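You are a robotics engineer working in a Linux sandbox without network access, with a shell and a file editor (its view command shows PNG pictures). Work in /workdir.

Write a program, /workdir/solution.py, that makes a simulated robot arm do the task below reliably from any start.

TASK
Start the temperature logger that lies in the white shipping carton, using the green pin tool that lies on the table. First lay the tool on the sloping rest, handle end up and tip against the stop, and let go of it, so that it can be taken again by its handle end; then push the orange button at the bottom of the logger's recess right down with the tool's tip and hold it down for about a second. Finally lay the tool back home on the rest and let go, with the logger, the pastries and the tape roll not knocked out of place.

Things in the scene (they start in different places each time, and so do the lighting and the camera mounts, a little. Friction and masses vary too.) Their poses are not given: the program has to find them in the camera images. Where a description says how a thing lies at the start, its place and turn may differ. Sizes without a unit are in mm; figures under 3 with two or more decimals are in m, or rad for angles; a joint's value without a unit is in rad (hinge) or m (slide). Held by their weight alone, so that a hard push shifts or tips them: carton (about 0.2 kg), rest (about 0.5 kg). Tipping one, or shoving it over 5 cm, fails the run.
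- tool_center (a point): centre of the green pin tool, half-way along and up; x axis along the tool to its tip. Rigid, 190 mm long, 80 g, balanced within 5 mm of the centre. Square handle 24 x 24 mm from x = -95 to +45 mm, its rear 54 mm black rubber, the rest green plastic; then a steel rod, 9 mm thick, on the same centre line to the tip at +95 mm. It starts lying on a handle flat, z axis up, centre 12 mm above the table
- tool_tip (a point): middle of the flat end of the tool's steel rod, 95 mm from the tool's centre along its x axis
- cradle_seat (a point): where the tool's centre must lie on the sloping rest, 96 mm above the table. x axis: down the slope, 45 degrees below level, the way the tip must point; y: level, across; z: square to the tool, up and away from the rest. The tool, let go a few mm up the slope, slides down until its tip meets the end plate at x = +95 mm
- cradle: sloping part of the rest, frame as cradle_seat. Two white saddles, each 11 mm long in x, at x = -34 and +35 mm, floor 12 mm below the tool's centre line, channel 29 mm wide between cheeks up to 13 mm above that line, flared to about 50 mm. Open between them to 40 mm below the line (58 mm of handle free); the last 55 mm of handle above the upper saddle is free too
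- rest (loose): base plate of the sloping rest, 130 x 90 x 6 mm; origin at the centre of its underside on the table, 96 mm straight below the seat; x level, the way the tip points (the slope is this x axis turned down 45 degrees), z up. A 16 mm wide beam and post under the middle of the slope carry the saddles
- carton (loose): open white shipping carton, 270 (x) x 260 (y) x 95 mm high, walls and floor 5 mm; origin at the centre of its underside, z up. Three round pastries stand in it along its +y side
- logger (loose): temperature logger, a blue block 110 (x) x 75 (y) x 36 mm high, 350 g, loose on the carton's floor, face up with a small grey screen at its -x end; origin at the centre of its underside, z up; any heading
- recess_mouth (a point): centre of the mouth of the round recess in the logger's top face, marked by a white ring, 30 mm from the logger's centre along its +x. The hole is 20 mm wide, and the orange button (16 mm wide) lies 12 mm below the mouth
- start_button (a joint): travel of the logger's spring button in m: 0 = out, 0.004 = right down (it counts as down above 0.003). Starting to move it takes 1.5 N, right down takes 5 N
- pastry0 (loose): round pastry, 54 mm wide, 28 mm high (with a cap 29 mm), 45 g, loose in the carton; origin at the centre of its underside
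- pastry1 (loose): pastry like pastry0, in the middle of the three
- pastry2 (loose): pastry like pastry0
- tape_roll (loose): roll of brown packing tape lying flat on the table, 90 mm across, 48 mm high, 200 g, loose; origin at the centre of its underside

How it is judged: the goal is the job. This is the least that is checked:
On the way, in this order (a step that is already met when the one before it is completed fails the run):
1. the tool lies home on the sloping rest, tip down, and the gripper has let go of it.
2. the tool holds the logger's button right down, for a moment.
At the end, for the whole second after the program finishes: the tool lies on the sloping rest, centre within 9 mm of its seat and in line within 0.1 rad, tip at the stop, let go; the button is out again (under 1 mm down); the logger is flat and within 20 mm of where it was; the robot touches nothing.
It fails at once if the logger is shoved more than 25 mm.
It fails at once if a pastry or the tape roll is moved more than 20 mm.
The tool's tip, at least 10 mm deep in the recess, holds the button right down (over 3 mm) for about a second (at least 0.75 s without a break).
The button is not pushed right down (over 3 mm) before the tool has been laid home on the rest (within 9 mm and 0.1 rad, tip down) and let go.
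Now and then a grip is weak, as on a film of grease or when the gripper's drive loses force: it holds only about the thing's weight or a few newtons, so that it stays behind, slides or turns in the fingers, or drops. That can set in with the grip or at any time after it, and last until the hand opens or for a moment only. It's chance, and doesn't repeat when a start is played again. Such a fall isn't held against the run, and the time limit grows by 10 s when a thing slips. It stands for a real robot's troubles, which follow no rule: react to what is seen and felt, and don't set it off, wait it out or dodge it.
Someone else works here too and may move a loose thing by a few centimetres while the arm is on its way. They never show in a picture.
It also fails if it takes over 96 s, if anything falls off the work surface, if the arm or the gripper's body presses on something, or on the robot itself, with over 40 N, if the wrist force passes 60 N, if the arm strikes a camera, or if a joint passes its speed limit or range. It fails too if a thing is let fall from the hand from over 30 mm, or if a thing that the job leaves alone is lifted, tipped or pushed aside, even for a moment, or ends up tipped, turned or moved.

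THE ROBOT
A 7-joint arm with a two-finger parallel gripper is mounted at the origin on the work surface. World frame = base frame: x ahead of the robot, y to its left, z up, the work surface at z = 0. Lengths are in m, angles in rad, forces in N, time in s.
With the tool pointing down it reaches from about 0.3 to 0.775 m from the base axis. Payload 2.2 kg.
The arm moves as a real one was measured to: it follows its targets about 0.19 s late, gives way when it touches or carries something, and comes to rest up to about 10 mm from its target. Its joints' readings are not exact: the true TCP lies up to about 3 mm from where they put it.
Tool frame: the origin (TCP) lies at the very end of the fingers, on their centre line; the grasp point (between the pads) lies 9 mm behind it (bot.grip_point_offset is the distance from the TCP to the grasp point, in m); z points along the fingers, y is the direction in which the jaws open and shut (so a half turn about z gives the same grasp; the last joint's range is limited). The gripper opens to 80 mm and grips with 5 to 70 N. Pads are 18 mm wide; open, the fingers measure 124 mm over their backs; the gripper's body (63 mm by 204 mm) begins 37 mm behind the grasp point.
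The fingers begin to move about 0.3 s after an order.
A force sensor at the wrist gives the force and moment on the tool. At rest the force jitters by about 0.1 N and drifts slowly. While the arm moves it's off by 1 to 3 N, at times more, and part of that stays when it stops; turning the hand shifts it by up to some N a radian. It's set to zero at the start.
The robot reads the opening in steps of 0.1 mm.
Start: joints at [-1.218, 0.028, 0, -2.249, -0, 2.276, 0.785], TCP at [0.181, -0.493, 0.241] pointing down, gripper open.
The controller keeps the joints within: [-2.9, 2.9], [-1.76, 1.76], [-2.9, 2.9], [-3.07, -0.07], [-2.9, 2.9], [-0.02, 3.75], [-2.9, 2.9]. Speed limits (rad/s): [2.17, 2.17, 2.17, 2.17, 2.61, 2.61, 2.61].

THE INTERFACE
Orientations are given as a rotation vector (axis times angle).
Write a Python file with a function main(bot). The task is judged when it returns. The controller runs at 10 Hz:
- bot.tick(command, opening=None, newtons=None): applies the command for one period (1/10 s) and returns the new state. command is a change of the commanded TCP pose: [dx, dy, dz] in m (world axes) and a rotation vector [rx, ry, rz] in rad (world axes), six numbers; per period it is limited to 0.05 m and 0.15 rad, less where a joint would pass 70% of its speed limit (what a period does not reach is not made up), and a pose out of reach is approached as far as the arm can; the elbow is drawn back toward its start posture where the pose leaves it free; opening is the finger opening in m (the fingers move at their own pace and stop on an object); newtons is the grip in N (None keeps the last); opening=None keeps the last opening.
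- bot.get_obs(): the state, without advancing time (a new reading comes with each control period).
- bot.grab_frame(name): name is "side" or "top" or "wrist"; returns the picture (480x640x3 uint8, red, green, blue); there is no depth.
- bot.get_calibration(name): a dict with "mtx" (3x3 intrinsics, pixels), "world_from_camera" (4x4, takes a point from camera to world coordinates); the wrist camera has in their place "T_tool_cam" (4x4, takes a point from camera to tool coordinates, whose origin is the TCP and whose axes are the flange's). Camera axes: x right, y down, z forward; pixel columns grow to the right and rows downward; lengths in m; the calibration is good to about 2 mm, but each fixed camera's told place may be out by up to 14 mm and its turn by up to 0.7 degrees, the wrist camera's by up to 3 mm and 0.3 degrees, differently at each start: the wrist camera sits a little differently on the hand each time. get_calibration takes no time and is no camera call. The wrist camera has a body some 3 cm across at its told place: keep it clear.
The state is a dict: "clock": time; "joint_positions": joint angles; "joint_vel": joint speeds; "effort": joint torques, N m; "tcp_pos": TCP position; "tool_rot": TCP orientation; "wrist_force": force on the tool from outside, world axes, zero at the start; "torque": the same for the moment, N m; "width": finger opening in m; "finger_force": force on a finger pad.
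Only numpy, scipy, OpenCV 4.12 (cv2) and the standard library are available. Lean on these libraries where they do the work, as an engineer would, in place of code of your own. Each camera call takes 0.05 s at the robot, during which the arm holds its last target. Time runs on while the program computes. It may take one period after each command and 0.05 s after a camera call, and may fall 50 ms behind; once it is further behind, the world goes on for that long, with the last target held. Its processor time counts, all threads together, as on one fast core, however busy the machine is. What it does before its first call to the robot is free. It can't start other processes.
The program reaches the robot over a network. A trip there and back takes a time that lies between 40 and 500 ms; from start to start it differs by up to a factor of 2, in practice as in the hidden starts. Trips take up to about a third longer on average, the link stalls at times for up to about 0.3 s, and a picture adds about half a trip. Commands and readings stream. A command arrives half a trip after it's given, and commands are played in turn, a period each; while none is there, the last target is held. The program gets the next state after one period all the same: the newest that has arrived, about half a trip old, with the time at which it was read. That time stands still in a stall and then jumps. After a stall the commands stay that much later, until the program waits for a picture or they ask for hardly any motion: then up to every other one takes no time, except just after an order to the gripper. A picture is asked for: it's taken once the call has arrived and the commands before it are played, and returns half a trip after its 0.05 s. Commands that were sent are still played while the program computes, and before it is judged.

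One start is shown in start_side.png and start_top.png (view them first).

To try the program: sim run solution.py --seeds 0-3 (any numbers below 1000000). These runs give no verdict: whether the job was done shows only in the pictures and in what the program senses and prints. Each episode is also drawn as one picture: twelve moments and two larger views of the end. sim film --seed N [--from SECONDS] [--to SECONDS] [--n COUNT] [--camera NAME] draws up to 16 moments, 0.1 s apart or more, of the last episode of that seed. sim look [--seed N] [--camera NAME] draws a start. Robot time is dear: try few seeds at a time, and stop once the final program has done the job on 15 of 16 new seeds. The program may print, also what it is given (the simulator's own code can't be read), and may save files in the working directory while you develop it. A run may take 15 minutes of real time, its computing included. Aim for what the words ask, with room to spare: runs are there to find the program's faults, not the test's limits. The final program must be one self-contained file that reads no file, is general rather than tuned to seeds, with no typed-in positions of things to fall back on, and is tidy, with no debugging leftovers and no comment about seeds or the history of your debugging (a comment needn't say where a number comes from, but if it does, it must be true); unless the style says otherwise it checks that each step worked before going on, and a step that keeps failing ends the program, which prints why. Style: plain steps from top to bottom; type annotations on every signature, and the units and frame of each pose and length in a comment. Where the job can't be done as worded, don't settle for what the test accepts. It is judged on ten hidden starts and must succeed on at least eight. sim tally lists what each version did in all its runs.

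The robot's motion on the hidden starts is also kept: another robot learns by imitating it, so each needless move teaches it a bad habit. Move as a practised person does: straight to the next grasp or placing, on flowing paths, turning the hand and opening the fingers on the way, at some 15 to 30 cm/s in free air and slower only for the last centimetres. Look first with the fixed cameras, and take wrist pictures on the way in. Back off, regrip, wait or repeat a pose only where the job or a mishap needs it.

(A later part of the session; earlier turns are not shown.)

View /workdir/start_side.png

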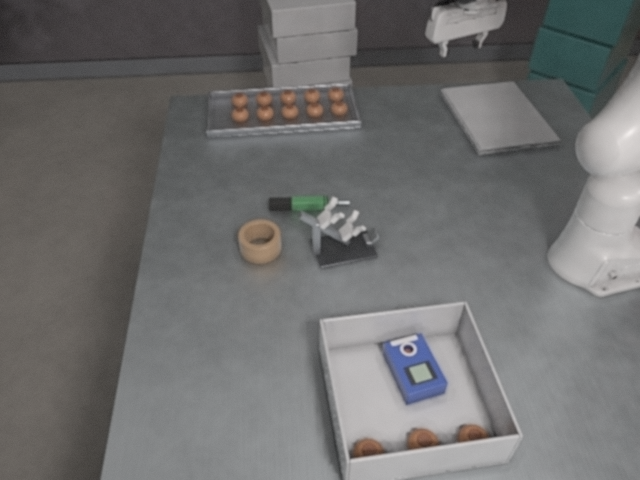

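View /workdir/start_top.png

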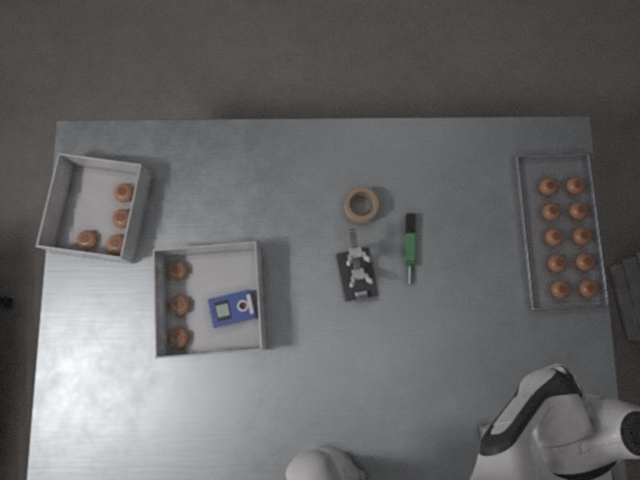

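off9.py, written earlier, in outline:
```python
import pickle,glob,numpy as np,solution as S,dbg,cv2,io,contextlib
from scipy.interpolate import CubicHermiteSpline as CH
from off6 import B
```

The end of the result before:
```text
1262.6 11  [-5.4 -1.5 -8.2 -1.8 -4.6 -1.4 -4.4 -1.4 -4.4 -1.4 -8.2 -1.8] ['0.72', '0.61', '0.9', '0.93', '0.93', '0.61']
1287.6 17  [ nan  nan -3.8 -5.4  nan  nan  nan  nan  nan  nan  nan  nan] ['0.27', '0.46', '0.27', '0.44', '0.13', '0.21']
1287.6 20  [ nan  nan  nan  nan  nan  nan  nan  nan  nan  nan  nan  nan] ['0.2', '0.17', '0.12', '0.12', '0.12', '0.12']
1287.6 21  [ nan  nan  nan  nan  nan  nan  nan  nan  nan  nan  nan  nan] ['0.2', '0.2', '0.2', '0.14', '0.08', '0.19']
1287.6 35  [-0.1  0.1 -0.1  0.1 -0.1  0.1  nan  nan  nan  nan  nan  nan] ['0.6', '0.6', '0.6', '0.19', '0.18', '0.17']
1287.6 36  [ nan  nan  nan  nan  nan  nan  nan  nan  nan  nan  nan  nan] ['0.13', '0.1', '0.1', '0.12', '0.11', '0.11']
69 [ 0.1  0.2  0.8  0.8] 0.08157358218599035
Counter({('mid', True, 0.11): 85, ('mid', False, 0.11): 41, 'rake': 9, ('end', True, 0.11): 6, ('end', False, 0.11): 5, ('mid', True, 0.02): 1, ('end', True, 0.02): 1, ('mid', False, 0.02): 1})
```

```bash
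cd /workdir && cat > off19.py <<'E'
import pickle,numpy as np,solution as S,cv2
from off9 import view
ims=[]
for f,d,p,T,r in pickle.load(open('cases.pkl','rb')):
    if f=='1287.6' and p[3]['clock']<37 and len(ims)<4:
        a,v=view(d,p);g=S.level_grid(r[:2,3],(.14,.14),.006,.001);im=np.nan_to_num(v.plan('light',g)).clip(0,255).astype(np.uint8);im=cv2.cvtColor(im,8)
        cv2.polylines(im,[np.round((S.apply(r,np.c_[S.PLATE,np.zeros(4)])[:,:2]-g[0,0,:2])*1e3).astype(np.int32)],True,(0,255,0))
        grid=S.level_grid(r[:2,3],(.14,.14),.006,.004);bl=a.fingers_in(v)+S.placed(T,S.TOOL_BOXES);hid=v.hidden(grid.reshape(-1,3),bl,.003).reshape(grid.shape[:2])
        q=S.spot_rest(v,grid,S.heading(r)+np.radians(np.arange(-20,21,4)),hid,S.norm(grid[...,:2]-r[:2,3],axis=2)<.065)
        cv2.polylines(im,[np.round((S.apply(q,np.c_[S.PLATE,np.zeros(4)])[:,:2]-g[0,0,:2])*1e3).astype(np.int32)],True,(0,0,255))
        ims.append(cv2.resize(im,None,fx=1.6,fy=1.6))
cv2.imwrite('pics/b.png',np.hstack(ims))
E
python off19.py
```

View /workdir/pics/b.png

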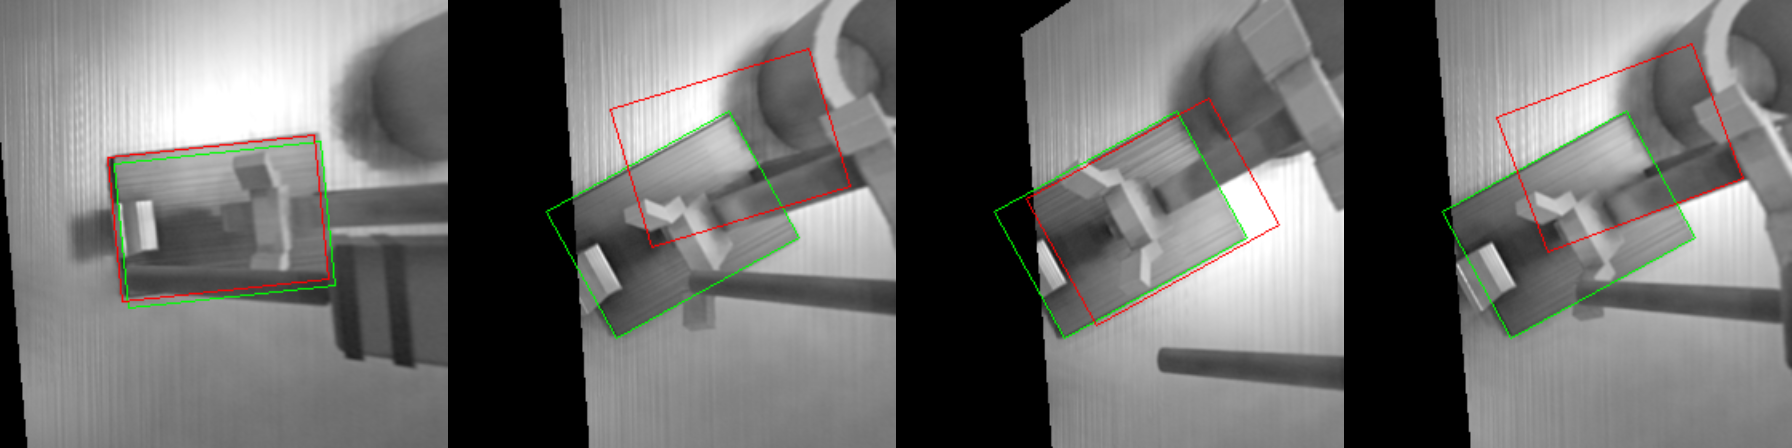

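```bash
cd /workdir && cat > off20.py <<'E'
import pickle,numpy as np,solution as S,sys,time
from dataclasses import replace
from off9 import view
np.set_printoptions(precision=2,suppress=True,linewidth=200)
C=pickle.load(open('cases.pkl','rb'));V=[view(d,p) for f,d,p,T,r in C];sp=(0.01, 0.01, 0.003, 0.1, 0.008, 0.008)
P=S.REST_PATCHES;Q=P[:1]+[replace(x,colour='rgb') for x in P[1:]];Z=[replace(x,colour='rgb') for x in P]
BEAM=replace(S.Patch.bar(S.rectangle(.016,.012),-.092,.03,'rgb').moved(S.SEAT@S.pose(z=-.046)),covers=S.SADDLE_BOXES)
var={'old':S.REST_STAGES,'rgbflare':[(P[:1],.007),(Q,.004),(Q,.0025),(Q,.0015)],'mix':[(P[:1],.007),(P,.004),(Q,.0025),(Q,.0015)],'mix2':[(P[:1],.007),(P[:1],.003),(Q,.0025),(Q,.0015)]}
truth=[]
for (f,d,p,T,r),(a,v) in zip(C,V):
    bl=a.fingers_in(v)+S.placed(T,S.TOOL_BOXES);g=r
    if f=='1287.6' and p[3]['clock']<18:g=S.pose(-.004,.004)@r
    g=max((S.fit(v,S.REST_STAGES,g@S.pose(x,y),sp,bl) for x in(-.006,0,.006) for y in(-.005,0,.005)),key=lambda e:e[1])[0];truth.append(g)
pickle.dump(truth,open('truth.pkl','wb'))
for n,st in var.items():
    rng=np.random.default_rng(0);R=[]
    for (f,d,p,T,r),(a,v),t in zip(C,V,truth):
        bl=a.fingers_in(v)+S.placed(T,S.TOOL_BOXES)
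        for k in range(4):
            g=S.pose(*t[:2,3],0,S.heading(t))@S.pose(*rng.uniform(-.004,.004,2),0,rng.uniform(-.04,.04));m,s=S.fit(v,st,g,sp,bl)
            R.append((s,*((S.inv(t@S.SEAT)@m@S.SEAT)[:3,3]*1e3),f=='1287.6'))
    R=np.array(R);print(n,'sup',np.percentile(R[:,0],[0,2,5,20,50]),'dy',np.percentile(R[:,2],[0,2,50,98,100]),'dz',np.percentile(R[:,3],[0,2,50,98,100]),'\n  glare',R[R[:,4]>0,0])
E
python off20.py
```

```text
   fit rest pos [ 445.6 -169.7   -1.6] ypr [-176.9   -0.2    0.4] d [ 6.6  4.6 -1.6] [ 0.  -0.2  0.4] sup 0.93
   fit rest pos [ 445.6 -169.7   -1.6] ypr [-176.9   -0.2    0.4] d [ 6.6 -0.4 -1.6] [ 0.  -0.2  0.4] sup 0.93
   fit rest pos [ 445.6 -169.7   -1.7] ypr [-176.9   -0.2    0.4] d [ 6.6 -5.3 -1.7] [ 0.  -0.2  0.4] sup 0.93
   fit rest pos [ 445.6 -169.7   -1.6] ypr [-176.9   -0.2    0.4] d [ 0.6  4.6 -1.6] [ 0.  -0.2  0.4] sup 0.93
   fit rest pos [ 445.6 -169.7   -1.6] ypr [-176.9   -0.2    0.4] d [ 0.6 -0.4 -1.6] [ 0.  -0.2  0.4] sup 0.93
   fit rest pos [ 445.6 -169.7   -1.6] ypr [-176.9   -0.2    0.4] d [ 0.6 -5.4 -1.6] [ 0.  -0.2  0.4] sup 0.93
   fit rest pos [ 445.6 -169.7   -1.5] ypr [-176.9   -0.2    0.4] d [-5.4  4.6 -1.5] [ 0.  -0.2  0.4] sup 0.93
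   fit rest pos [ 445.6 -169.7   -1.5] ypr [-176.9   -0.2    0.4] d [-5.4 -0.4 -1.5] [ 0.  -0.2  0.4] sup 0.93
   fit rest pos [ 444.6 -170.9   -1.7] ypr [-175.     0.     0.1] d [-4.3 -4.2 -1.7] [2.  0.  0.1] sup 0.53
   fit rest pos [ 445.4 -175.5    0.7] ypr [-177.2    0.     0.7] d [7.3 5.3 0.7] [-0.1  0.   0.7] sup 0.89
   fit rest pos [ 445.4 -175.5    0.7] ypr [-177.2    0.     0.7] d [7.3 0.3 0.7] [-0.1  0.   0.7] sup 0.89
   fit rest pos [ 445.4 -175.6    0.7] ypr [-177.2    0.     0.8] d [ 7.3 -4.7  0.7] [-0.1  0.   0.8] sup 0.89
   fit rest pos [ 445.4 -175.5    0.7] ypr [-177.2    0.     0.7] d [1.3 5.3 0.7] [-0.   0.   0.7] sup 0.89
   fit rest pos [ 445.4 -175.5    0.7] ypr [-177.2    0.     0.7] d [1.3 0.3 0.7] [-0.1  0.   0.7] sup 0.89
   fit rest pos [ 445.4 -175.6    0.7] ypr [-177.2    0.     0.7] d [ 1.3 -4.7  0.7] [-0.1  0.   0.7] sup 0.89
   fit rest pos [ 445.4 -175.5    0.7] ypr [-177.2   -0.     0.7] d [-4.7  5.3  0.7] [-0.  -0.   0.7] sup 0.89
   fit rest pos [ 445.4 -175.5    0.7] ypr [-177.2   -0.     0.7] d [-4.7  0.3  0.7] [-0.  -0.   0.7] sup 0.89
   fit rest pos [ 445.4 -175.6    0.7] ypr [-177.2   -0.     0.7] d [-4.7 -4.7  0.7] [-0.  -0.   0.7] sup 0.87
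   fit rest pos [558.1 -92.6  -2. ] ypr [173.6  -0.3   0.2] d [ 9.7  6.3 -2. ] [-2.3 -0.3  0.2] sup 0.82
   fit rest pos [558.1 -92.6  -2. ] ypr [173.6  -0.3   0.2] d [ 9.7  1.3 -2. ] [-2.3 -0.3  0.2] sup 0.8
   fit rest pos [558.1 -92.6  -2. ] ypr [173.6  -0.3   0.2] d [ 9.7 -3.7 -2. ] [-2.3 -0.3  0.2] sup 0.8
   fit rest pos [558.1 -92.6  -2. ] ypr [173.7  -0.3   0.2] d [ 3.7  6.3 -2. ] [-2.3 -0.3  0.2] sup 0.8
   fit rest pos [558.1 -92.6  -2. ] ypr [173.7  -0.3   0.2] d [ 3.7  1.3 -2. ] [-2.3 -0.3  0.2] sup 0.82
   fit rest pos [558.1 -92.6  -2. ] ypr [173.7  -0.3   0.2] d [ 3.7 -3.7 -2. ] [-2.3 -0.3  0.2] sup 0.8
   fit rest pos [558.  -92.6  -1.9] ypr [173.7  -0.3   0.2] d [-2.2  6.3 -1.9] [-2.2 -0.3  0.2] sup 0.82
   fit rest pos [558.1 -92.6  -2. ] ypr [173.7  -0.3   0.2] d [-2.2  1.3 -2. ] [-2.3 -0.3  0.2] sup 0.82
   fit rest pos [558.1 -92.6  -2. ] ypr [173.7  -0.3   0.2] d [-2.3 -3.7 -2. ] [-2.3 -0.3  0.2] sup 0.82
   fit rest pos [562.6 -92.4  -1.9] ypr [175.4  -0.2  -0. ] d [ 4.9  6.  -1.9] [-0.5 -0.2 -0. ] sup 0.78
   fit rest pos [562.6 -92.4  -1.9] ypr [175.4  -0.2  -0. ] d [ 4.9  1.  -1.9] [-0.5 -0.2 -0. ] sup 0.78
   fit rest pos [562.6 -92.4  -1.9] ypr [175.4  -0.2  -0. ] d [ 4.9 -4.  -1.9] [-0.5 -0.2 -0. ] sup 0.78
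   fit rest pos [562.6 -92.4  -1.9] ypr [175.4  -0.2  -0. ] d [-1.   6.  -1.9] [-0.5 -0.2 -0. ] sup 0.78
   fit rest pos [562.5 -92.4  -1.9] ypr [175.4  -0.2  -0. ] d [-1.   1.  -1.9] [-0.5 -0.2 -0. ] sup 0.78
   fit rest pos [562.6 -92.4  -1.9] ypr [175.4  -0.3  -0. ] d [-1.  -4.  -1.9] [-0.5 -0.3 -0. ] sup 0.79
   fit rest pos [562.5 -92.4  -1.9] ypr [175.4  -0.2  -0. ] d [-7.   6.  -1.9] [-0.5 -0.2 -0. ] sup 0.79
   fit rest pos [562.5 -92.4  -1.9] ypr [175.4  -0.2  -0. ] d [-7.   1.  -1.9] [-0.5 -0.2 -0. ] sup 0.79
   fit rest pos [562.5 -92.4  -1.9] ypr [175.4  -0.2  -0. ] d [-7.  -4.  -1.9] [-0.5 -0.2 -0. ] sup 0.79
   fit rest pos [562.7 -92.2  -2. ] ypr [175.4  -0.2   0. ] d [ 4.8  5.7 -2. ] [-0.3 -0.2  0. ] sup 0.74
   fit rest pos [562.7 -92.2  -2. ] ypr [175.4  -0.2   0. ] d [ 4.8  0.7 -2. ] [-0.3 -0.2  0. ] sup 0.74
   fit rest pos [562.7 -92.2  -2. ] ypr [175.4  -0.2   0. ] d [ 4.8 -4.3 -2. ] [-0.3 -0.2  0. ] sup 0.74
   fit rest pos [562.7 -92.2  -2. ] ypr [175.4  -0.2   0. ] d [-1.2  5.7 -2. ] [-0.3 -0.2  0. ] sup 0.74
   fit rest pos [562.7 -92.2  -2. ] ypr [175.4  -0.2   0. ] d [-1.2  0.7 -2. ] [-0.3 -0.2  0. ] sup 0.74
   fit rest pos [562.7 -92.2  -2. ] ypr [175.4  -0.2   0. ] d [-1.2 -4.3 -2. ] [-0.3 -0.2  0. ] sup 0.74
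   fit rest pos [562.7 -92.2  -2. ] ypr [175.4  -0.2   0. ] d [-7.2  5.7 -2. ] [-0.3 -0.2  0. ] sup 0.73
   fit rest pos [562.7 -92.2  -2. ] ypr [175.4  -0.2   0. ] d [-7.2  0.7 -2. ] [-0.3 -0.2  0. ] sup 0.73
   fit rest pos [562.7 -92.2  -2. ] ypr [175.4  -0.2   0. ] d [-7.2 -4.3 -2. ] [-0.3 -0.2  0. ] sup 0.73
   fit rest pos [563.1 -97.2   0.6] ypr [175.2   0.    0.7] d [7.5 6.1 0.6] [-0.1  0.   0.7] sup 0.88
   fit rest pos [563.1 -97.2   0.5] ypr [175.2   0.    0.8] d [7.5 1.1 0.5] [-0.1  0.   0.8] sup 0.85
   fit rest pos [563.1 -97.2   0.5] ypr [175.2   0.    0.8] d [ 7.5 -3.8  0.5] [-0.1  0.   0.8] sup 0.88
   fit rest pos [563.  -97.2   0.6] ypr [175.2   0.    0.7] d [1.5 6.1 0.6] [-0.1  0.   0.7] sup 0.85
   fit rest pos [563.  -97.2   0.5] ypr [175.2   0.    0.8] d [1.5 1.1 0.5] [-0.1  0.   0.8] sup 0.85
   fit rest pos [563.  -97.2   0.5] ypr [175.2   0.    0.8] d [ 1.5 -3.8  0.5] [-0.1  0.   0.8] sup 0.88
   fit rest pos [563.  -97.2   0.6] ypr [175.2   0.    0.7] d [-4.5  6.1  0.6] [-0.1  0.   0.7] sup 0.88
   fit rest pos [563.  -97.2   0.5] ypr [175.2   0.    0.8] d [-4.5  1.1  0.5] [-0.1  0.   0.8] sup 0.88
   fit rest pos [563.  -97.2   0.5] ypr [175.2   0.    0.8] d [-4.5 -3.9  0.5] [-0.1  0.   0.8] sup 0.88
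   fit rest pos [ 460.8 -165.6   -2.9] ypr [-167.6   -0.3   -0.1] d [ 6.3  4.5 -2.9] [ 0.2 -0.3 -0.1] sup 0.88
   fit rest pos [ 460.8 -165.6   -2.9] ypr [-167.6   -0.3   -0.1] d [ 6.3 -0.5 -2.9] [ 0.2 -0.3 -0.1] sup 0.88
   fit rest pos [ 460.8 -165.6   -2.8] ypr [-167.6   -0.3   -0.1] d [ 6.3 -5.5 -2.8] [ 0.2 -0.3 -0.1] sup 0.88
   fit rest pos [ 460.8 -165.6   -2.9] ypr [-167.6   -0.3   -0.1] d [ 0.3  4.5 -2.9] [ 0.2 -0.3 -0.1] sup 0.88
   fit rest pos [ 460.8 -165.6   -2.8] ypr [-167.6   -0.3   -0.1] d [ 0.3 -0.5 -2.8] [ 0.2 -0.3 -0.1] sup 0.88
   fit rest pos [ 460.8 -165.6   -2.8] ypr [-167.6   -0.3   -0.1] d [ 0.3 -5.5 -2.8] [ 0.2 -0.3 -0.1] sup 0.88
   fit rest pos [ 460.8 -165.6   -2.9] ypr [-167.6   -0.3   -0.1] d [-5.7  4.5 -2.9] [ 0.2 -0.3 -0.1] sup 0.87
   fit rest pos [ 460.8 -165.6   -2.8] ypr [-167.6   -0.3   -0.1] d [-5.7 -0.5 -2.8] [ 0.2 -0.3 -0.1] sup 0.87
   fit rest pos [ 460.8 -165.6   -2.8] ypr [-167.6   -0.3   -0.1] d [-5.7 -5.5 -2.8] [ 0.2 -0.3 -0.1] sup 0.87
   fit rest pos [ 472.2 -180.4   -0. ] ypr [-168.    0.    0.] d [ 2.4  4.  -0. ] [-1.1  0.   0. ] sup 0.16
   fit rest pos [ 472.3 -180.4   -0.1] ypr [-167.9    0.     0.1] d [ 2.3 -1.1 -0.1] [-1.   0.   0.1] sup 0.18
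   fit rest pos [ 472.1 -180.5   -0.1] ypr [-168.    0.    0.] d [ 2.5 -6.  -0.1] [-1.1  0.   0. ] sup 0.13
   fit rest pos [ 462.9 -181.7    0.4] ypr [-168.4    0.1    0.9] d [5.8 3.1 0.4] [-1.5  0.1  0.9] sup 0.84
   fit rest pos [ 462.9 -181.7    0.3] ypr [-168.4    0.1    0.9] d [ 5.8 -1.9  0.3] [-1.5  0.1  0.9] sup 0.84
   fit rest pos [ 462.7 -181.7    0.2] ypr [-168.2    0.1    0.9] d [ 5.9 -6.9  0.2] [-1.3  0.1  0.9] sup 0.75
   fit rest pos [ 462.7 -181.7    0.2] ypr [-168.3    0.1    0.9] d [-0.1  3.1  0.2] [-1.4  0.1  0.9] sup 0.76
   fit rest pos [ 462.7 -181.8    0.1] ypr [-168.3    0.1    0.9] d [-0.1 -1.9  0.1] [-1.4  0.1  0.9] sup 0.76
   fit rest pos [ 462.7 -181.8    0.2] ypr [-168.2    0.1    0.9] d [-0.  -6.9  0.2] [-1.3  0.1  0.9] sup 0.76
   fit rest pos [ 466.9 -181.7   -2.3] ypr [-168.1   -0.2    1. ] d [ 8.2  4.2 -2.3] [-1.2 -0.2  1. ] sup 0.83
   fit rest pos [ 466.9 -181.7   -2.3] ypr [-168.1   -0.2    1. ] d [ 8.2 -0.7 -2.3] [-1.2 -0.2  1. ] sup 0.83
   fit rest pos [ 466.9 -181.7   -2.3] ypr [-168.1   -0.2    1. ] d [ 8.2 -5.7 -2.3] [-1.2 -0.2  1. ] sup 0.83
   fit rest pos [ 466.9 -181.7   -2.3] ypr [-168.1   -0.2    1. ] d [ 2.2  4.2 -2.3] [-1.2 -0.2  1. ] sup 0.83
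   fit rest pos [ 466.9 -181.7   -2.3] ypr [-168.1   -0.2    1. ] d [ 2.2 -0.7 -2.3] [-1.2 -0.2  1. ] sup 0.83
   fit rest pos [ 466.9 -181.7   -2.3] ypr [-168.1   -0.2    1. ] d [ 2.2 -5.7 -2.3] [-1.2 -0.2  1. ] sup 0.83
   fit rest pos [ 466.8 -181.7   -2.3] ypr [-168.1   -0.3    1. ] d [-3.7  4.2 -2.3] [-1.2 -0.3  1. ] sup 0.84
   fit rest pos [ 466.8 -181.7   -2.3] ypr [-168.1   -0.2    1. ] d [-3.7 -0.7 -2.3] [-1.2 -0.2  1. ] sup 0.83
   fit rest pos [ 466.8 -181.7   -2.3] ypr [-168.1   -0.2    1. ] d [-3.7 -5.7 -2.3] [-1.2 -0.2  1. ] sup 0.83
   fit rest pos [423.1 -91.1  -0.4] ypr [-167.5   -0.3   -0.2] d [ 6.8  4.2 -0.4] [ 0.  -0.3 -0.2] sup 1.0
   fit rest pos [423.1 -91.1  -0.5] ypr [-167.5   -0.3   -0.2] d [ 6.8 -0.8 -0.5] [ 0.  -0.3 -0.2] sup 1.0
   fit rest pos [423.1 -91.1  -0.5] ypr [-167.5   -0.3   -0.2] d [ 6.8 -5.8 -0.5] [ 0.  -0.3 -0.2] sup 1.0
   fit rest pos [423.1 -91.1  -0.5] ypr [-167.5   -0.3   -0.2] d [ 0.8  4.2 -0.5] [ 0.  -0.3 -0.2] sup 1.0
   fit rest pos [423.1 -91.1  -0.5] ypr [-167.5   -0.3   -0.2] d [ 0.8 -0.8 -0.5] [ 0.  -0.3 -0.2] sup 1.0
   fit rest pos [423.1 -91.1  -0.5] ypr [-167.5   -0.3   -0.2] d [ 0.8 -5.8 -0.5] [ 0.  -0.3 -0.2] sup 1.0
   fit rest pos [423.  -91.1  -0.4] ypr [-167.5   -0.3   -0.2] d [-5.2  4.2 -0.4] [ 0.  -0.3 -0.2] sup 1.0
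   fit rest pos [423.  -91.1  -0.4] ypr [-167.5   -0.3   -0.2] d [-5.2 -0.8 -0.4] [ 0.  -0.3 -0.2] sup 1.0
   fit rest pos [423.  -91.1  -0.4] ypr [-167.5   -0.3   -0.2] d [-5.1 -5.8 -0.4] [ 0.  -0.3 -0.2] sup 1.0
   fit rest pos [ 440.1 -100.8    0.4] ypr [-167.2   -0.    -0. ] d [-2.4  4.9  0.4] [-1.5 -0.  -0. ] sup 0.15
   fit rest pos [ 440.1 -100.8    0.3] ypr [-167.2   -0.    -0. ] d [-2.4 -0.1  0.3] [-1.5 -0.  -0. ] sup 0.15
   fit rest pos [ 435.2 -101.9   -0.3] ypr [-167.5    0.     0. ] d [ 2.7 -5.3 -0.3] [-1.9  0.   0. ] sup 0.09
   fit rest pos [ 425.2 -103.2    0.4] ypr [-167.8   -0.     0.9] d [6.7 3.6 0.4] [-2.2 -0.   0.9] sup 0.84
   fit rest pos [ 425.2 -103.2    0.4] ypr [-167.8   -0.     0.9] d [ 6.7 -1.4  0.4] [-2.2 -0.   0.9] sup 0.85
   fit rest pos [ 425.2 -103.2    0.4] ypr [-167.8   -0.     0.9] d [ 6.7 -6.4  0.4] [-2.2 -0.   0.9] sup 0.85
   fit rest pos [ 425.2 -103.2    0.4] ypr [-167.8   -0.     0.9] d [0.8 3.6 0.4] [-2.2 -0.   0.9] sup 0.84
   fit rest pos [ 425.2 -103.2    0.4] ypr [-167.8   -0.     0.9] d [ 0.8 -1.4  0.4] [-2.2 -0.   0.9] sup 0.85
   fit rest pos [ 425.2 -103.3    0.4] ypr [-167.8   -0.     0.9] d [ 0.8 -6.4  0.4] [-2.2 -0.   0.9] sup 0.85
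   fit rest pos [ 429.7 -103.    -1.1] ypr [-166.5   -0.2    0.9] d [ 8.7  4.5 -1.1] [-0.8 -0.2  0.9] sup 0.79
   fit rest pos [ 429.7 -103.    -1.2] ypr [-166.5   -0.2    0.9] d [ 8.7 -0.5 -1.2] [-0.8 -0.2  0.9] sup 0.79
   fit rest pos [ 429.7 -103.    -1.1] ypr [-166.5   -0.2    0.9] d [ 8.7 -5.5 -1.1] [-0.8 -0.2  0.9] sup 0.79
   fit rest pos [ 429.7 -103.    -1.2] ypr [-166.5   -0.2    0.9] d [ 2.8  4.5 -1.2] [-0.8 -0.2  0.9] sup 0.78
   fit rest pos [ 429.6 -103.    -1.1] ypr [-166.5   -0.2    0.9] d [ 2.8 -0.5 -1.1] [-0.8 -0.2  0.9] sup 0.79
   fit rest pos [ 429.6 -103.    -1.1] ypr [-166.5   -0.2    0.9] d [ 2.8 -5.5 -1.1] [-0.8 -0.2  0.9] sup 0.79
   fit rest pos [ 429.6 -103.    -1.2] ypr [-166.5   -0.2    0.9] d [-3.2  4.5 -1.2] [-0.8 -0.2  0.9] sup 0.78
   fit rest pos [ 429.6 -103.    -1.2] ypr [-166.5   -0.2    0.9] d [-3.2 -0.5 -1.2] [-0.8 -0.2  0.9] sup 0.8
   fit rest pos [ 429.6 -103.    -1.1] ypr [-166.5   -0.2    0.9] d [-3.2 -5.5 -1.1] [-0.8 -0.2  0.9] sup 0.79
   fit rest pos [482.  -56.7  -4.4] ypr [166.4  -0.1  -0.1] d [ 3.9  7.3 -4.4] [-0.4 -0.1 -0.1] sup 0.91
   fit rest pos [482.  -56.7  -4.4] ypr [166.4  -0.1  -0.1] d [ 3.9  2.3 -4.4] [-0.4 -0.1 -0.1] sup 0.91
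   fit rest pos [482.  -56.7  -4.4] ypr [166.4  -0.1  -0.1] d [ 3.9 -2.7 -4.4] [-0.4 -0.1 -0.1] sup 0.91
   fit rest pos [482.  -56.6  -4.4] ypr [166.4  -0.1  -0.1] d [-2.1  7.3 -4.4] [-0.4 -0.1 -0.1] sup 0.91
   fit rest pos [482.  -56.6  -4.3] ypr [166.4  -0.1  -0.1] d [-2.1  2.3 -4.3] [-0.4 -0.1 -0.1] sup 0.91
   fit rest pos [482.  -56.7  -4.3] ypr [166.4  -0.1  -0.1] d [-2.1 -2.7 -4.3] [-0.4 -0.1 -0.1] sup 0.91
   fit rest pos [482.  -56.6  -4.3] ypr [166.4  -0.1  -0.1] d [-8.   7.3 -4.3] [-0.4 -0.1 -0.1] sup 0.91
   fit rest pos [482.  -56.6  -4.3] ypr [166.4  -0.1  -0.1] d [-8.   2.3 -4.3] [-0.4 -0.1 -0.1] sup 0.91
   fit rest pos [482.  -56.6  -4.3] ypr [166.4  -0.1  -0.1] d [-8.  -2.7 -4.3] [-0.4 -0.1 -0.1] sup 0.91
   fit rest pos [479.5 -61.7  -0.2] ypr [166.9   0.2   0.8] d [ 5.7  7.2 -0.2] [0.4 0.2 0.8] sup 0.85
   fit rest pos [479.5 -61.7  -0.2] ypr [166.9   0.2   0.8] d [ 5.7  2.2 -0.2] [0.4 0.2 0.8] sup 0.85
   fit rest pos [479.5 -61.7  -0.2] ypr [166.9   0.2   0.8] d [ 5.7 -2.8 -0.2] [0.4 0.2 0.8] sup 0.85
   fit rest pos [479.5 -61.7  -0.2] ypr [166.9   0.2   0.8] d [-0.3  7.2 -0.2] [0.4 0.2 0.8] sup 0.85
   fit rest pos [479.5 -61.7  -0.2] ypr [166.9   0.2   0.8] d [-0.2  2.2 -0.2] [0.4 0.2 0.8] sup 0.85
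   fit rest pos [479.5 -61.7  -0.2] ypr [166.9   0.2   0.8] d [-0.2 -2.8 -0.2] [0.4 0.2 0.8] sup 0.85
   fit rest pos [479.5 -61.7  -0.2] ypr [166.9   0.2   0.8] d [-6.2  7.2 -0.2] [0.4 0.2 0.8] sup 0.85
   fit rest pos [479.5 -61.7  -0.2] ypr [166.9   0.1   0.8] d [-6.2  2.2 -0.2] [0.5 0.1 0.8] sup 0.85
   fit rest pos [479.5 -61.7  -0.2] ypr [166.9   0.2   0.8] d [-6.2 -2.8 -0.2] [0.5 0.2 0.8] sup 0.85
   fit rest pos [584.9 -11.6  -4.8] ypr [168.6  -0.   -0.1] d [ 3.4  4.9 -4.8] [-0.2 -0.  -0.1] sup 0.92
   fit rest pos [584.9 -11.6  -4.8] ypr [168.6  -0.   -0.1] d [ 3.4 -0.1 -4.8] [-0.2 -0.  -0.1] sup 0.92
   fit rest pos [584.9 -11.6  -4.8] ypr [168.5  -0.   -0.1] d [ 3.4 -5.1 -4.8] [-0.2 -0.  -0.1] sup 0.92
   fit rest pos [584.9 -11.6  -4.7] ypr [168.6  -0.   -0.1] d [-2.6  4.9 -4.7] [-0.2 -0.  -0.1] sup 0.92
   fit rest pos [584.9 -11.6  -4.7] ypr [168.6  -0.   -0.1] d [-2.6 -0.1 -4.7] [-0.2 -0.  -0.1] sup 0.92
   fit rest pos [584.9 -11.6  -4.7] ypr [168.6  -0.   -0.1] d [-2.6 -5.1 -4.7] [-0.2 -0.  -0.1] sup 0.92
   fit rest pos [584.9 -11.6  -4.7] ypr [168.6  -0.   -0.1] d [-8.6  4.9 -4.7] [-0.2 -0.  -0.1] sup 0.92
   fit rest pos [584.9 -11.6  -4.7] ypr [168.6  -0.   -0.1] d [-8.6 -0.1 -4.7] [-0.2 -0.  -0.1] sup 0.92
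   fit rest pos [584.9 -11.6  -4.7] ypr [168.6  -0.   -0.1] d [-8.6 -5.1 -4.7] [-0.2 -0.  -0.1] sup 0.92
   fit rest pos [582.4 -16.1  -1.6] ypr [168.5   0.3   0.8] d [ 7.1  6.1 -1.6] [0.4 0.3 0.8] sup 0.9
   fit rest pos [582.4 -16.1  -1.6] ypr [168.5   0.3   0.8] d [ 7.1  1.1 -1.6] [0.4 0.3 0.8] sup 0.9
   fit rest pos [582.4 -16.1  -1.6] ypr [168.5   0.3   0.8] d [ 7.1 -3.9 -1.6] [0.4 0.3 0.8] sup 0.9
   fit rest pos [582.4 -16.1  -1.6] ypr [168.5   0.3   0.8] d [ 1.1  6.1 -1.6] [0.4 0.3 0.8] sup 0.92
   fit rest pos [582.4 -16.1  -1.6] ypr [168.5   0.3   0.8] d [ 1.1  1.1 -1.6] [0.4 0.3 0.8] sup 0.92
< truncated lines 141-1594 >
...] ypr [176.5   0.2  -0. ] d [-0.2 -3.   1.7] [-1.2  0.2 -0. ] sup 0.68
   fit rest pos [ 406.7 -146.8    1.8] ypr [176.5   0.2  -0. ] d [ 0.7 -1.3  1.8] [ 0.8  0.2 -0. ] sup 0.68
   fit rest pos [ 414.  -152.7   -2.2] ypr [-175.1   -0.1   -0.4] d [-0.2  2.2 -2.2] [-1.3 -0.1 -0.4] sup 0.85
   fit rest pos [ 414.  -152.7   -2.2] ypr [-175.1   -0.1   -0.4] d [ 2.6 -0.6 -2.2] [-0.2 -0.1 -0.4] sup 0.85
   fit rest pos [ 414.  -152.7   -2.2] ypr [-175.1   -0.1   -0.4] d [-1.3 -2.1 -2.2] [ 1.8 -0.1 -0.4] sup 0.85
   fit rest pos [ 414.  -152.7   -2.3] ypr [-175.1   -0.1   -0.4] d [-1.   0.7 -2.3] [-0.5 -0.1 -0.4] sup 0.85
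   fit rest pos [665.5 -88.9  -1.8] ypr [172.4   0.   -0.2] d [-1.6 -0.7 -1.8] [-1.1  0.  -0.2] sup 0.95
   fit rest pos [665.5 -88.9  -1.8] ypr [172.4   0.   -0.2] d [-0.2  0.3 -1.8] [ 1.   0.  -0.2] sup 0.95
   fit rest pos [665.5 -88.9  -1.8] ypr [172.4   0.   -0.2] d [ 2.1 -1.6 -1.8] [-0.9  0.  -0.2] sup 0.95
   fit rest pos [665.5 -88.9  -1.8] ypr [172.4   0.   -0.2] d [ 2.4 -3.8 -1.8] [-0.8  0.  -0.2] sup 0.97
   fit rest pos [665.6 -88.7  -1.7] ypr [172.4  -0.1  -0.1] d [-0.2 -2.7 -1.7] [ 0.1 -0.1 -0.1] sup 0.95
   fit rest pos [665.6 -88.7  -1.7] ypr [172.4  -0.1  -0.1] d [ 0.2  1.9 -1.7] [ 1.6 -0.1 -0.1] sup 0.95
   fit rest pos [665.6 -88.7  -1.7] ypr [172.4  -0.1  -0.1] d [-1.7 -2.7 -1.7] [-0.8 -0.1 -0.1] sup 0.95
   fit rest pos [665.6 -88.7  -1.7] ypr [172.4  -0.1  -0.1] d [ 1.1 -0.6 -1.7] [-0.3 -0.1 -0.1] sup 0.95
   fit rest pos [665.  -93.1  -0.2] ypr [172.    0.    0.7] d [-3.5  0.8 -0.2] [1.6 0.  0.7] sup 0.88
   fit rest pos [665.  -93.1  -0.2] ypr [172.    0.    0.7] d [-2.9 -3.2 -0.2] [2.1 0.  0.7] sup 0.88
   fit rest pos [665.1 -93.1  -0.2] ypr [172.    0.1   0.7] d [ 2.4 -1.1 -0.2] [-1.3  0.1  0.7] sup 0.88
   fit rest pos [665.1 -93.1  -0.2] ypr [172.    0.    0.7] d [-0.9  2.4 -0.2] [1.8 0.  0.7] sup 0.88
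   fit rest pos [ 541.5 -100.8   -0.1] ypr [178.8  -0.1   0.3] d [ 0.  -2.5 -0.1] [ 1.3 -0.1  0.3] sup 0.78
   fit rest pos [ 541.5 -100.8   -0.1] ypr [178.8  -0.1   0.3] d [ 3.4 -0.3 -0.1] [ 1.4 -0.1  0.3] sup 0.76
   fit rest pos [ 541.6 -100.8   -0.1] ypr [178.8  -0.1   0.3] d [ 3.4 -2.3 -0.1] [-1.5 -0.1  0.3] sup 0.76
   fit rest pos [ 541.5 -100.8   -0.1] ypr [178.8  -0.1   0.3] d [ 0.8  1.6 -0.1] [ 1.  -0.1  0.3] sup 0.76
   fit rest pos [ 542.1 -103.7    0.9] ypr [179.   -0.2   0.7] d [ 1.1 -0.6  0.9] [-0.1 -0.2  0.7] sup 0.88
   fit rest pos [ 542.1 -103.7    0.9] ypr [179.   -0.2   0.7] d [ 1.2 -1.1  0.9] [-0.8 -0.2  0.7] sup 0.88
   fit rest pos [ 542.1 -103.7    0.8] ypr [179.   -0.2   0.7] d [-0.4  0.9  0.8] [-0.6 -0.2  0.7] sup 0.88
   fit rest pos [ 542.1 -103.7    0.9] ypr [179.   -0.2   0.7] d [-0.7  1.3  0.9] [ 0.9 -0.2  0.7] sup 0.88
   fit rest pos [ 395.1 -164.5   -1.3] ypr [165.9  -0.4   0. ] d [-0.4 -0.9 -1.3] [-0.5 -0.4  0. ] sup 0.83
   fit rest pos [ 395.1 -164.5   -1.3] ypr [165.9  -0.4   0. ] d [ 0.9 -0.6 -1.3] [-2.2 -0.4  0. ] sup 0.83
   fit rest pos [ 395.1 -164.5   -1.2] ypr [165.9  -0.4   0. ] d [ 0.7 -2.7 -1.2] [ 1.9 -0.4  0. ] sup 0.83
   fit rest pos [ 395.1 -164.5   -1.2] ypr [165.9  -0.4   0. ] d [-2.9 -3.6 -1.2] [ 1.1 -0.4  0. ] sup 0.83
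   fit rest pos [ 391.2 -172.5   -0.1] ypr [164.8   0.    0.7] d [ 3.9  0.3 -0.1] [1.4 0.  0.7] sup 0.83
   fit rest pos [ 391.1 -172.5   -0.3] ypr [164.9   0.    0.7] d [-3.8 -3.  -0.3] [-2.1  0.   0.7] sup 0.83
   fit rest pos [ 391.1 -172.5   -0.3] ypr [164.9   0.    0.6] d [-0.8 -0.1 -0.3] [-1.5  0.   0.6] sup 0.83
   fit rest pos [ 391.1 -172.5   -0.2] ypr [164.9   0.    0.6] d [-1.1  2.1 -0.2] [-2.   0.   0.6] sup 0.83
   fit rest pos [ 395.1 -164.5   -1.3] ypr [165.9  -0.4   0. ] d [ 0.5 -2.2 -1.3] [-0.  -0.4  0. ] sup 0.84
   fit rest pos [ 395.1 -164.5   -1.3] ypr [165.9  -0.4   0. ] d [ 2.5  1.6 -1.3] [-0.3 -0.4  0. ] sup 0.84
   fit rest pos [ 395.1 -164.5   -1.3] ypr [165.9  -0.4   0. ] d [ 2.8  3.9 -1.3] [ 0.3 -0.4  0. ] sup 0.84
   fit rest pos [ 395.1 -164.5   -1.3] ypr [165.9  -0.4   0. ] d [-2.1 -0.9 -1.3] [ 0.8 -0.4  0. ] sup 0.84
   fit rest pos [ 391.2 -172.4   -0.3] ypr [164.8   0.    0.7] d [-1.7  0.2 -0.3] [-2.3  0.   0.7] sup 0.86
   fit rest pos [ 391.2 -172.4   -0.3] ypr [164.7   0.    0.7] d [-2.1 -2.7 -0.3] [1.1 0.  0.7] sup 0.86
   fit rest pos [ 391.2 -172.4   -0.3] ypr [164.7   0.    0.7] d [ 2.8  2.4 -0.3] [0.3 0.  0.7] sup 0.86
   fit rest pos [ 391.2 -172.4   -0.3] ypr [164.7   0.    0.7] d [-0.   2.4 -0.3] [-1.3  0.   0.7] sup 0.86
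   fit rest pos [665.4 -88.9  -1.8] ypr [172.4   0.   -0.2] d [-2.9  1.5 -1.8] [-0.   0.  -0.2] sup 0.95
   fit rest pos [665.5 -88.9  -1.8] ypr [172.4   0.   -0.2] d [-0.7 -1.8 -1.8] [ 1.6  0.  -0.2] sup 0.95
   fit rest pos [665.5 -88.9  -1.8] ypr [172.4   0.   -0.2] d [ 1.7 -1.9 -1.8] [-0.3  0.  -0.2] sup 0.95
   fit rest pos [665.4 -88.9  -1.8] ypr [172.4   0.   -0.2] d [-3.2  0.4 -1.8] [ 0.4  0.  -0.2] sup 0.95
   fit rest pos [665.  -93.4  -0.1] ypr [172.1   0.    0.7] d [ 1.6  2.1 -0.1] [-0.6  0.   0.7] sup 0.92
   fit rest pos [665.  -93.5  -0.1] ypr [172.1   0.    0.7] d [ 2.  -2.9 -0.1] [1.1 0.  0.7] sup 0.92
   fit rest pos [665.  -93.4   0. ] ypr [172.2   0.    0.7] d [-1.3 -0.6  0. ] [-0.5  0.   0.7] sup 0.9
   fit rest pos [665.  -93.5  -0.1] ypr [172.1   0.    0.7] d [-3.2  2.5 -0.1] [1.7 0.  0.7] sup 0.92
   fit rest pos [ 644.4 -174.8    0.8] ypr [-170.6   -0.2   -0.4] d [3.1 3.3 0.8] [-0.2 -0.2 -0.4] sup 0.72
   fit rest pos [ 643.7 -174.4    0.8] ypr [-171.5   -0.1   -0.5] d [ 3.4 -2.8  0.8] [ 1.2 -0.1 -0.5] sup 0.67
   fit rest pos [ 643.7 -174.4    0.8] ypr [-171.5   -0.1   -0.5] d [ 1.6 -0.3  0.8] [ 0.3 -0.1 -0.5] sup 0.69
   fit rest pos [ 643.8 -174.5    0.8] ypr [-171.3   -0.1   -0.5] d [1.6 1.8 0.8] [ 0.2 -0.1 -0.5] sup 0.67
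   fit rest pos [ 643.8 -187.1    1.1] ypr [-170.8   -0.2    0.8] d [4.2 0.7 1.1] [ 0.5 -0.2  0.8] sup 0.8
   fit rest pos [ 643.8 -187.1    1.1] ypr [-170.8   -0.2    0.8] d [ 6.7 -1.4  1.1] [-0.8 -0.2  0.8] sup 0.8
   fit rest pos [ 652.6 -185.8    0.8] ypr [-170.9   -0.     0.4] d [ 2.  -0.6  0.8] [-1.2 -0.   0.4] sup 0.37
   fit rest pos [ 643.8 -187.1    1.1] ypr [-170.8   -0.2    0.8] d [ 5.3 -0.5  1.1] [ 1.7 -0.2  0.8] sup 0.8
   fit rest pos [ 654.  -186.7    0.9] ypr [-166.9   -0.2    0.8] d [3.5 1.3 0.9] [-1.9 -0.2  0.8] sup 0.79
   fit rest pos [ 654.  -186.7    0.9] ypr [-167.    -0.2    0.8] d [ 0.3 -3.1  0.9] [ 0.2 -0.2  0.8] sup 0.79
   fit rest pos [ 654.  -186.7    0.9] ypr [-166.9   -0.2    0.8] d [-1.9  0.2  0.9] [-0.9 -0.2  0.8] sup 0.79
   fit rest pos [ 653.9 -186.7    0.9] ypr [-167.    -0.1    0.7] d [ 1.7 -3.   0.9] [ 1.1 -0.1  0.7] sup 0.72
   fit rest pos [ 661.3 -189.2    0.9] ypr [-165.6   -0.2    0.8] d [ 4.  -1.8  0.9] [-0.8 -0.2  0.8] sup 0.79
   fit rest pos [ 661.3 -189.2    0.9] ypr [-165.6   -0.2    0.8] d [-1.2 -1.5  0.9] [-0.4 -0.2  0.8] sup 0.84
   fit rest pos [ 661.3 -189.2    0.8] ypr [-165.6   -0.2    0.8] d [ 3.2 -1.2  0.8] [ 2.3 -0.2  0.8] sup 0.84
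   fit rest pos [ 661.3 -189.2    0.9] ypr [-165.6   -0.2    0.8] d [2.6 0.7 0.9] [ 0.6 -0.2  0.8] sup 0.79
   fit rest pos [647.  -24.8  -2.1] ypr [178.8  -0.    0. ] d [ 3.1  0.6 -2.1] [-0.6 -0.   0. ] sup 0.87
   fit rest pos [647.  -24.8  -2.1] ypr [178.8  -0.    0. ] d [ 1.  -1.6 -2.1] [ 1.2 -0.   0. ] sup 0.87
   fit rest pos [647.  -24.8  -2.1] ypr [178.8  -0.    0. ] d [ 2.8 -2.  -2.1] [-0.8 -0.   0. ] sup 0.87
   fit rest pos [647.  -24.8  -2.1] ypr [178.8  -0.    0. ] d [ 0.6  2.9 -2.1] [-0.8 -0.   0. ] sup 0.87
   fit rest pos [651.1 -28.8  -1.5] ypr [178.4   0.2   0.8] d [-1.9  2.7 -1.5] [-0.9  0.2  0.8] sup 0.87
   fit rest pos [651.1 -28.8  -1.5] ypr [178.4   0.3   0.8] d [ 1.1 -3.3 -1.5] [-1.2  0.3  0.8] sup 0.87
   fit rest pos [651.1 -28.8  -1.5] ypr [178.4   0.3   0.8] d [ 1.9 -3.4 -1.5] [2.2 0.3 0.8] sup 0.87
   fit rest pos [651.1 -28.8  -1.5] ypr [178.4   0.3   0.8] d [ 2.6  2.  -1.5] [-1.1  0.3  0.8] sup 0.87
   fit rest pos [ 510.6 -174.9   -2.7] ypr [178.3  -0.3  -0.1] d [-0.2  0.3 -2.7] [ 1.2 -0.3 -0.1] sup 0.89
   fit rest pos [ 510.6 -174.9   -2.7] ypr [178.3  -0.3  -0.1] d [-2.1  3.  -2.7] [ 1.1 -0.3 -0.1] sup 0.89
   fit rest pos [ 510.5 -174.8   -2.7] ypr [178.3  -0.3  -0.1] d [-2.4  0.5 -2.7] [-1.7 -0.3 -0.1] sup 0.89
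   fit rest pos [ 510.6 -174.9   -2.7] ypr [178.3  -0.3  -0.1] d [-0.8 -2.3 -2.7] [ 1.4 -0.3 -0.1] sup 0.89
   fit rest pos [ 510.8 -178.7   -0.9] ypr [177.4  -0.1   0.4] d [ 1.5  1.  -0.9] [ 0.  -0.1  0.4] sup 0.84
   fit rest pos [ 510.8 -178.7   -1. ] ypr [177.4  -0.1   0.4] d [ 0.3 -2.5 -1. ] [ 1.5 -0.1  0.4] sup 0.84
   fit rest pos [ 510.8 -178.7   -1. ] ypr [177.4  -0.1   0.4] d [-2.7 -3.1 -1. ] [ 1.9 -0.1  0.4] sup 0.84
   fit rest pos [ 510.8 -178.7   -0.9] ypr [177.4  -0.1   0.4] d [ 4.   1.7 -0.9] [ 0.4 -0.1  0.4] sup 0.84
   fit rest pos [ 597.  -201.7    0.4] ypr [-177.1   -0.3   -0.2] d [-3.6  3.5  0.4] [-1.3 -0.3 -0.2] sup 0.84
   fit rest pos [ 597.  -201.8    0.5] ypr [-177.1   -0.3   -0.2] d [0.2 3.  0.5] [ 0.6 -0.3 -0.2] sup 0.84
   fit rest pos [ 597.  -201.8    0.5] ypr [-177.1   -0.3   -0.2] d [1.  2.1 0.5] [ 0.9 -0.3 -0.2] sup 0.84
   fit rest pos [ 597.  -201.8    0.5] ypr [-177.1   -0.3   -0.2] d [ 0.7 -3.7  0.5] [ 0.2 -0.3 -0.2] sup 0.84
   fit rest pos [ 593.4 -212.2    1.7] ypr [179.5  -0.2   0.9] d [-3.7  3.7  1.7] [ 2.  -0.2  0.9] sup 0.86
   fit rest pos [ 593.5 -212.2    1.7] ypr [179.4  -0.2   0.9] d [ 3.8 -1.2  1.7] [ 1.3 -0.2  0.9] sup 0.86
   fit rest pos [ 593.5 -212.2    1.7] ypr [179.5  -0.2   0.9] d [-0.6 -2.3  1.7] [ 0.7 -0.2  0.9] sup 0.86
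   fit rest pos [ 593.5 -212.2    1.7] ypr [179.5  -0.2   0.9] d [ 2.  -1.8  1.7] [ 0.1 -0.2  0.9] sup 0.86
   fit rest pos [ 606.1 -162.    -0.8] ypr [178.6  -0.3   0.2] d [ 2.8  3.3 -0.8] [-1.1 -0.3  0.2] sup 0.88
   fit rest pos [ 606.1 -162.    -0.8] ypr [178.7  -0.3   0.3] d [-2.9 -3.1 -0.8] [-0.1 -0.3  0.3] sup 0.88
   fit rest pos [ 606.1 -162.    -0.8] ypr [178.6  -0.3   0.3] d [ 2.7  2.2 -0.8] [ 0.2 -0.3  0.3] sup 0.88
   fit rest pos [ 606.1 -162.    -0.8] ypr [178.6  -0.3   0.3] d [-2.8 -1.2 -0.8] [ 1.  -0.3  0.3] sup 0.88
   fit rest pos [ 605.6 -166.6    0.5] ypr [178.3  -0.    0.8] d [-2.   0.6  0.5] [-2.2 -0.   0.8] sup 0.9
   fit rest pos [ 605.7 -166.6    0.4] ypr [178.3  -0.    0.8] d [ 0.6 -2.7  0.4] [ 2.2 -0.   0.8] sup 0.9
   fit rest pos [ 605.6 -166.6    0.4] ypr [178.3  -0.    0.8] d [-1.8  0.8  0.4] [ 0.  -0.   0.8] sup 0.9
   fit rest pos [ 605.7 -166.6    0.4] ypr [178.3  -0.    0.8] d [ 2.5 -3.4  0.4] [ 1.4 -0.   0.8] sup 0.9
   fit rest pos [442.8  14.1  -4.5] ypr [-170.2   -0.3    0.1] d [-0.5 -0.8 -4.5] [-1.6 -0.3  0.1] sup 0.93
   fit rest pos [442.9  14.1  -4.5] ypr [-170.2   -0.3    0.1] d [ 0.3 -2.6 -4.5] [-0.1 -0.3  0.1] sup 0.93
   fit rest pos [442.8  14.1  -4.4] ypr [-170.2   -0.3    0.1] d [-3.7 -1.6 -4.4] [-1.9 -0.3  0.1] sup 0.93
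   fit rest pos [442.8  14.1  -4.4] ypr [-170.2   -0.3    0.1] d [-3.4 -2.5 -4.4] [ 1.7 -0.3  0.1] sup 0.93
   fit rest pos [441.8   7.9  -0.3] ypr [-169.9    0.1    0.9] d [ 3.3 -0.8 -0.3] [1.3 0.1 0.9] sup 0.68
   fit rest pos [441.7   7.9  -0.2] ypr [-169.8    0.1    0.9] d [ 1.3  2.7 -0.2] [-0.8  0.1  0.9] sup 0.72
   fit rest pos [441.7   7.9  -0.2] ypr [-169.8    0.1    0.9] d [-2.5  3.  -0.2] [0.3 0.1 0.9] sup 0.72
   fit rest pos [441.8   8.   -0.4] ypr [-169.9    0.1    0.9] d [ 1.1 -2.3 -0.4] [0.4 0.1 0.9] sup 0.77
   fit rest pos [ 473.3 -143.7   -2.3] ypr [177.6  -0.1   0. ] d [-1.2 -0.5 -2.3] [-2.2 -0.1  0. ] sup 0.6
   fit rest pos [ 473.7 -143.7   -2.6] ypr [177.5  -0.2   0. ] d [ 0.9 -3.9 -2.6] [ 0.3 -0.2  0. ] sup 0.66
   fit rest pos [ 473.7 -143.7   -2.6] ypr [177.5  -0.2   0. ] d [ 2.8 -2.2 -2.6] [ 0.9 -0.2  0. ] sup 0.66
   fit rest pos [ 473.4 -143.7   -2.4] ypr [177.5  -0.2   0. ] d [ 0.  -1.1 -2.4] [ 1.3 -0.2  0. ] sup 0.62
   fit rest pos [ 473.1 -146.8    0.5] ypr [177.3  -0.2   0.8] d [ 3.6 -4.   0.5] [-1.5 -0.2  0.8] sup 0.86
   fit rest pos [ 473.1 -146.8    0.5] ypr [177.3  -0.2   0.8] d [ 3.1 -2.7  0.5] [ 1.1 -0.2  0.8] sup 0.88
   fit rest pos [ 473.1 -146.8    0.5] ypr [177.3  -0.2   0.8] d [ 2.  -2.2  0.5] [-1.2 -0.2  0.8] sup 0.86
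   fit rest pos [ 473.1 -146.8    0.5] ypr [177.3  -0.2   0.8] d [-2.7  3.   0.5] [-1.1 -0.2  0.8] sup 0.84
   fit rest pos [ 613.4 -113.4    2.9] ypr [173.5   0.1   0. ] d [0.4 1.3 2.9] [-1.2  0.1  0. ] sup 0.76
   fit rest pos [ 613.4 -113.4    2.9] ypr [173.5   0.1   0. ] d [-2.7  1.3  2.9] [1.5 0.1 0. ] sup 0.76
   fit rest pos [ 613.4 -113.4    2.9] ypr [173.5   0.1   0. ] d [-3.8 -3.5  2.9] [0.9 0.1 0. ] sup 0.76
   fit rest pos [ 613.4 -113.4    2.9] ypr [173.5   0.1   0. ] d [-2.3  3.3  2.9] [-2.   0.1  0. ] sup 0.76
   fit rest pos [ 656.9 -103.5    0.2] ypr [151.4  -0.   -0.1] d [-2.4  2.4  0.2] [ 0.9 -0.  -0.1] sup 0.75
   fit rest pos [ 656.9 -103.5    0.2] ypr [151.4  -0.   -0.1] d [-0.9  1.1  0.2] [-1.1 -0.  -0.1] sup 0.75
   fit rest pos [ 656.9 -103.5    0.2] ypr [151.4  -0.   -0.1] d [-0.9  2.3  0.2] [-0.6 -0.  -0.1] sup 0.75
   fit rest pos [ 656.9 -103.5    0.2] ypr [151.4  -0.   -0.1] d [3.6 3.2 0.2] [ 1.5 -0.  -0.1] sup 0.74
   fit rest pos [ 656.  -103.3    0.4] ypr [151.3  -0.2  -0.2] d [1.4 3.9 0.4] [-2.1 -0.2 -0.2] sup 0.69
   fit rest pos [ 656.  -103.3    0.3] ypr [151.3  -0.2  -0.2] d [2.1 1.9 0.3] [ 0.5 -0.2 -0.2] sup 0.73
   fit rest pos [ 655.9 -103.3    0.5] ypr [151.4  -0.2  -0.2] d [-3.4  1.3  0.5] [ 0.2 -0.2 -0.2] sup 0.69
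   fit rest pos [ 656.  -103.3    0.3] ypr [151.3  -0.2  -0.2] d [ 1.7 -3.7  0.3] [ 0.5 -0.2 -0.2] sup 0.73
   fit rest pos [ 656.9 -103.9    0.2] ypr [151.3  -0.1  -0. ] d [ 3.2 -1.3  0.2] [-1.  -0.1 -0. ] sup 0.76
   fit rest pos [ 656.9 -103.9    0.2] ypr [151.3  -0.1  -0. ] d [0.9 2.3 0.2] [ 0.4 -0.1 -0. ] sup 0.77
   fit rest pos [ 656.9 -103.9    0.2] ypr [151.3  -0.1  -0. ] d [ 0.2 -4.   0.2] [-1.6 -0.1 -0. ] sup 0.76
   fit rest pos [ 656.9 -103.9    0.2] ypr [151.3  -0.1  -0. ] d [-1.1  2.5  0.2] [-0.8 -0.1 -0. ] sup 0.76
   fit rest pos [ 656.2 -103.5    0.3] ypr [151.2  -0.2  -0.1] d [-2.1  3.3  0.3] [ 0.4 -0.2 -0.1] sup 0.76
   fit rest pos [ 655.8 -103.3    0.9] ypr [151.3  -0.1   0. ] d [ 1.7 -0.7  0.9] [-0.8 -0.1  0. ] sup 0.63
   fit rest pos [ 655.9 -103.4    0.8] ypr [151.2  -0.1   0. ] d [2.9 0.1 0.8] [-2.4 -0.1  0. ] sup 0.66
   fit rest pos [ 656.2 -103.5    0.3] ypr [151.2  -0.2  -0.1] d [3.8 1.  0.3] [ 0.6 -0.2 -0.1] sup 0.77
   fit rest pos [ 656.9 -111.8    0.4] ypr [149.8  -0.    0.7] d [ 0.8 -3.   0.4] [ 0.3 -0.   0.7] sup 0.85
   fit rest pos [ 656.9 -111.8    0.4] ypr [149.8  -0.    0.7] d [-3.  -0.6  0.4] [ 0.4 -0.   0.7] sup 0.83
   fit rest pos [ 656.9 -111.8    0.4] ypr [149.8  -0.    0.7] d [ 2.  -2.6  0.4] [-0.6 -0.   0.7] sup 0.83
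   fit rest pos [ 656.9 -111.8    0.4] ypr [149.8  -0.    0.7] d [2.3 3.  0.4] [ 1.8 -0.   0.7] sup 0.85
mix2 sup [0.37 0.54 0.63 0.76 0.86] dy [-0.6  -0.49  0.    0.97  1.78] dz [-1.69 -0.45  0.02  5.35  7.93] 
  glare [0.76 0.76 0.76 0.76 0.75 0.75 0.75 0.74 0.69 0.73 0.69 0.73 0.76 0.77 0.76 0.76 0.76 0.63 0.66 0.77 0.85 0.83 0.83 0.85]
```

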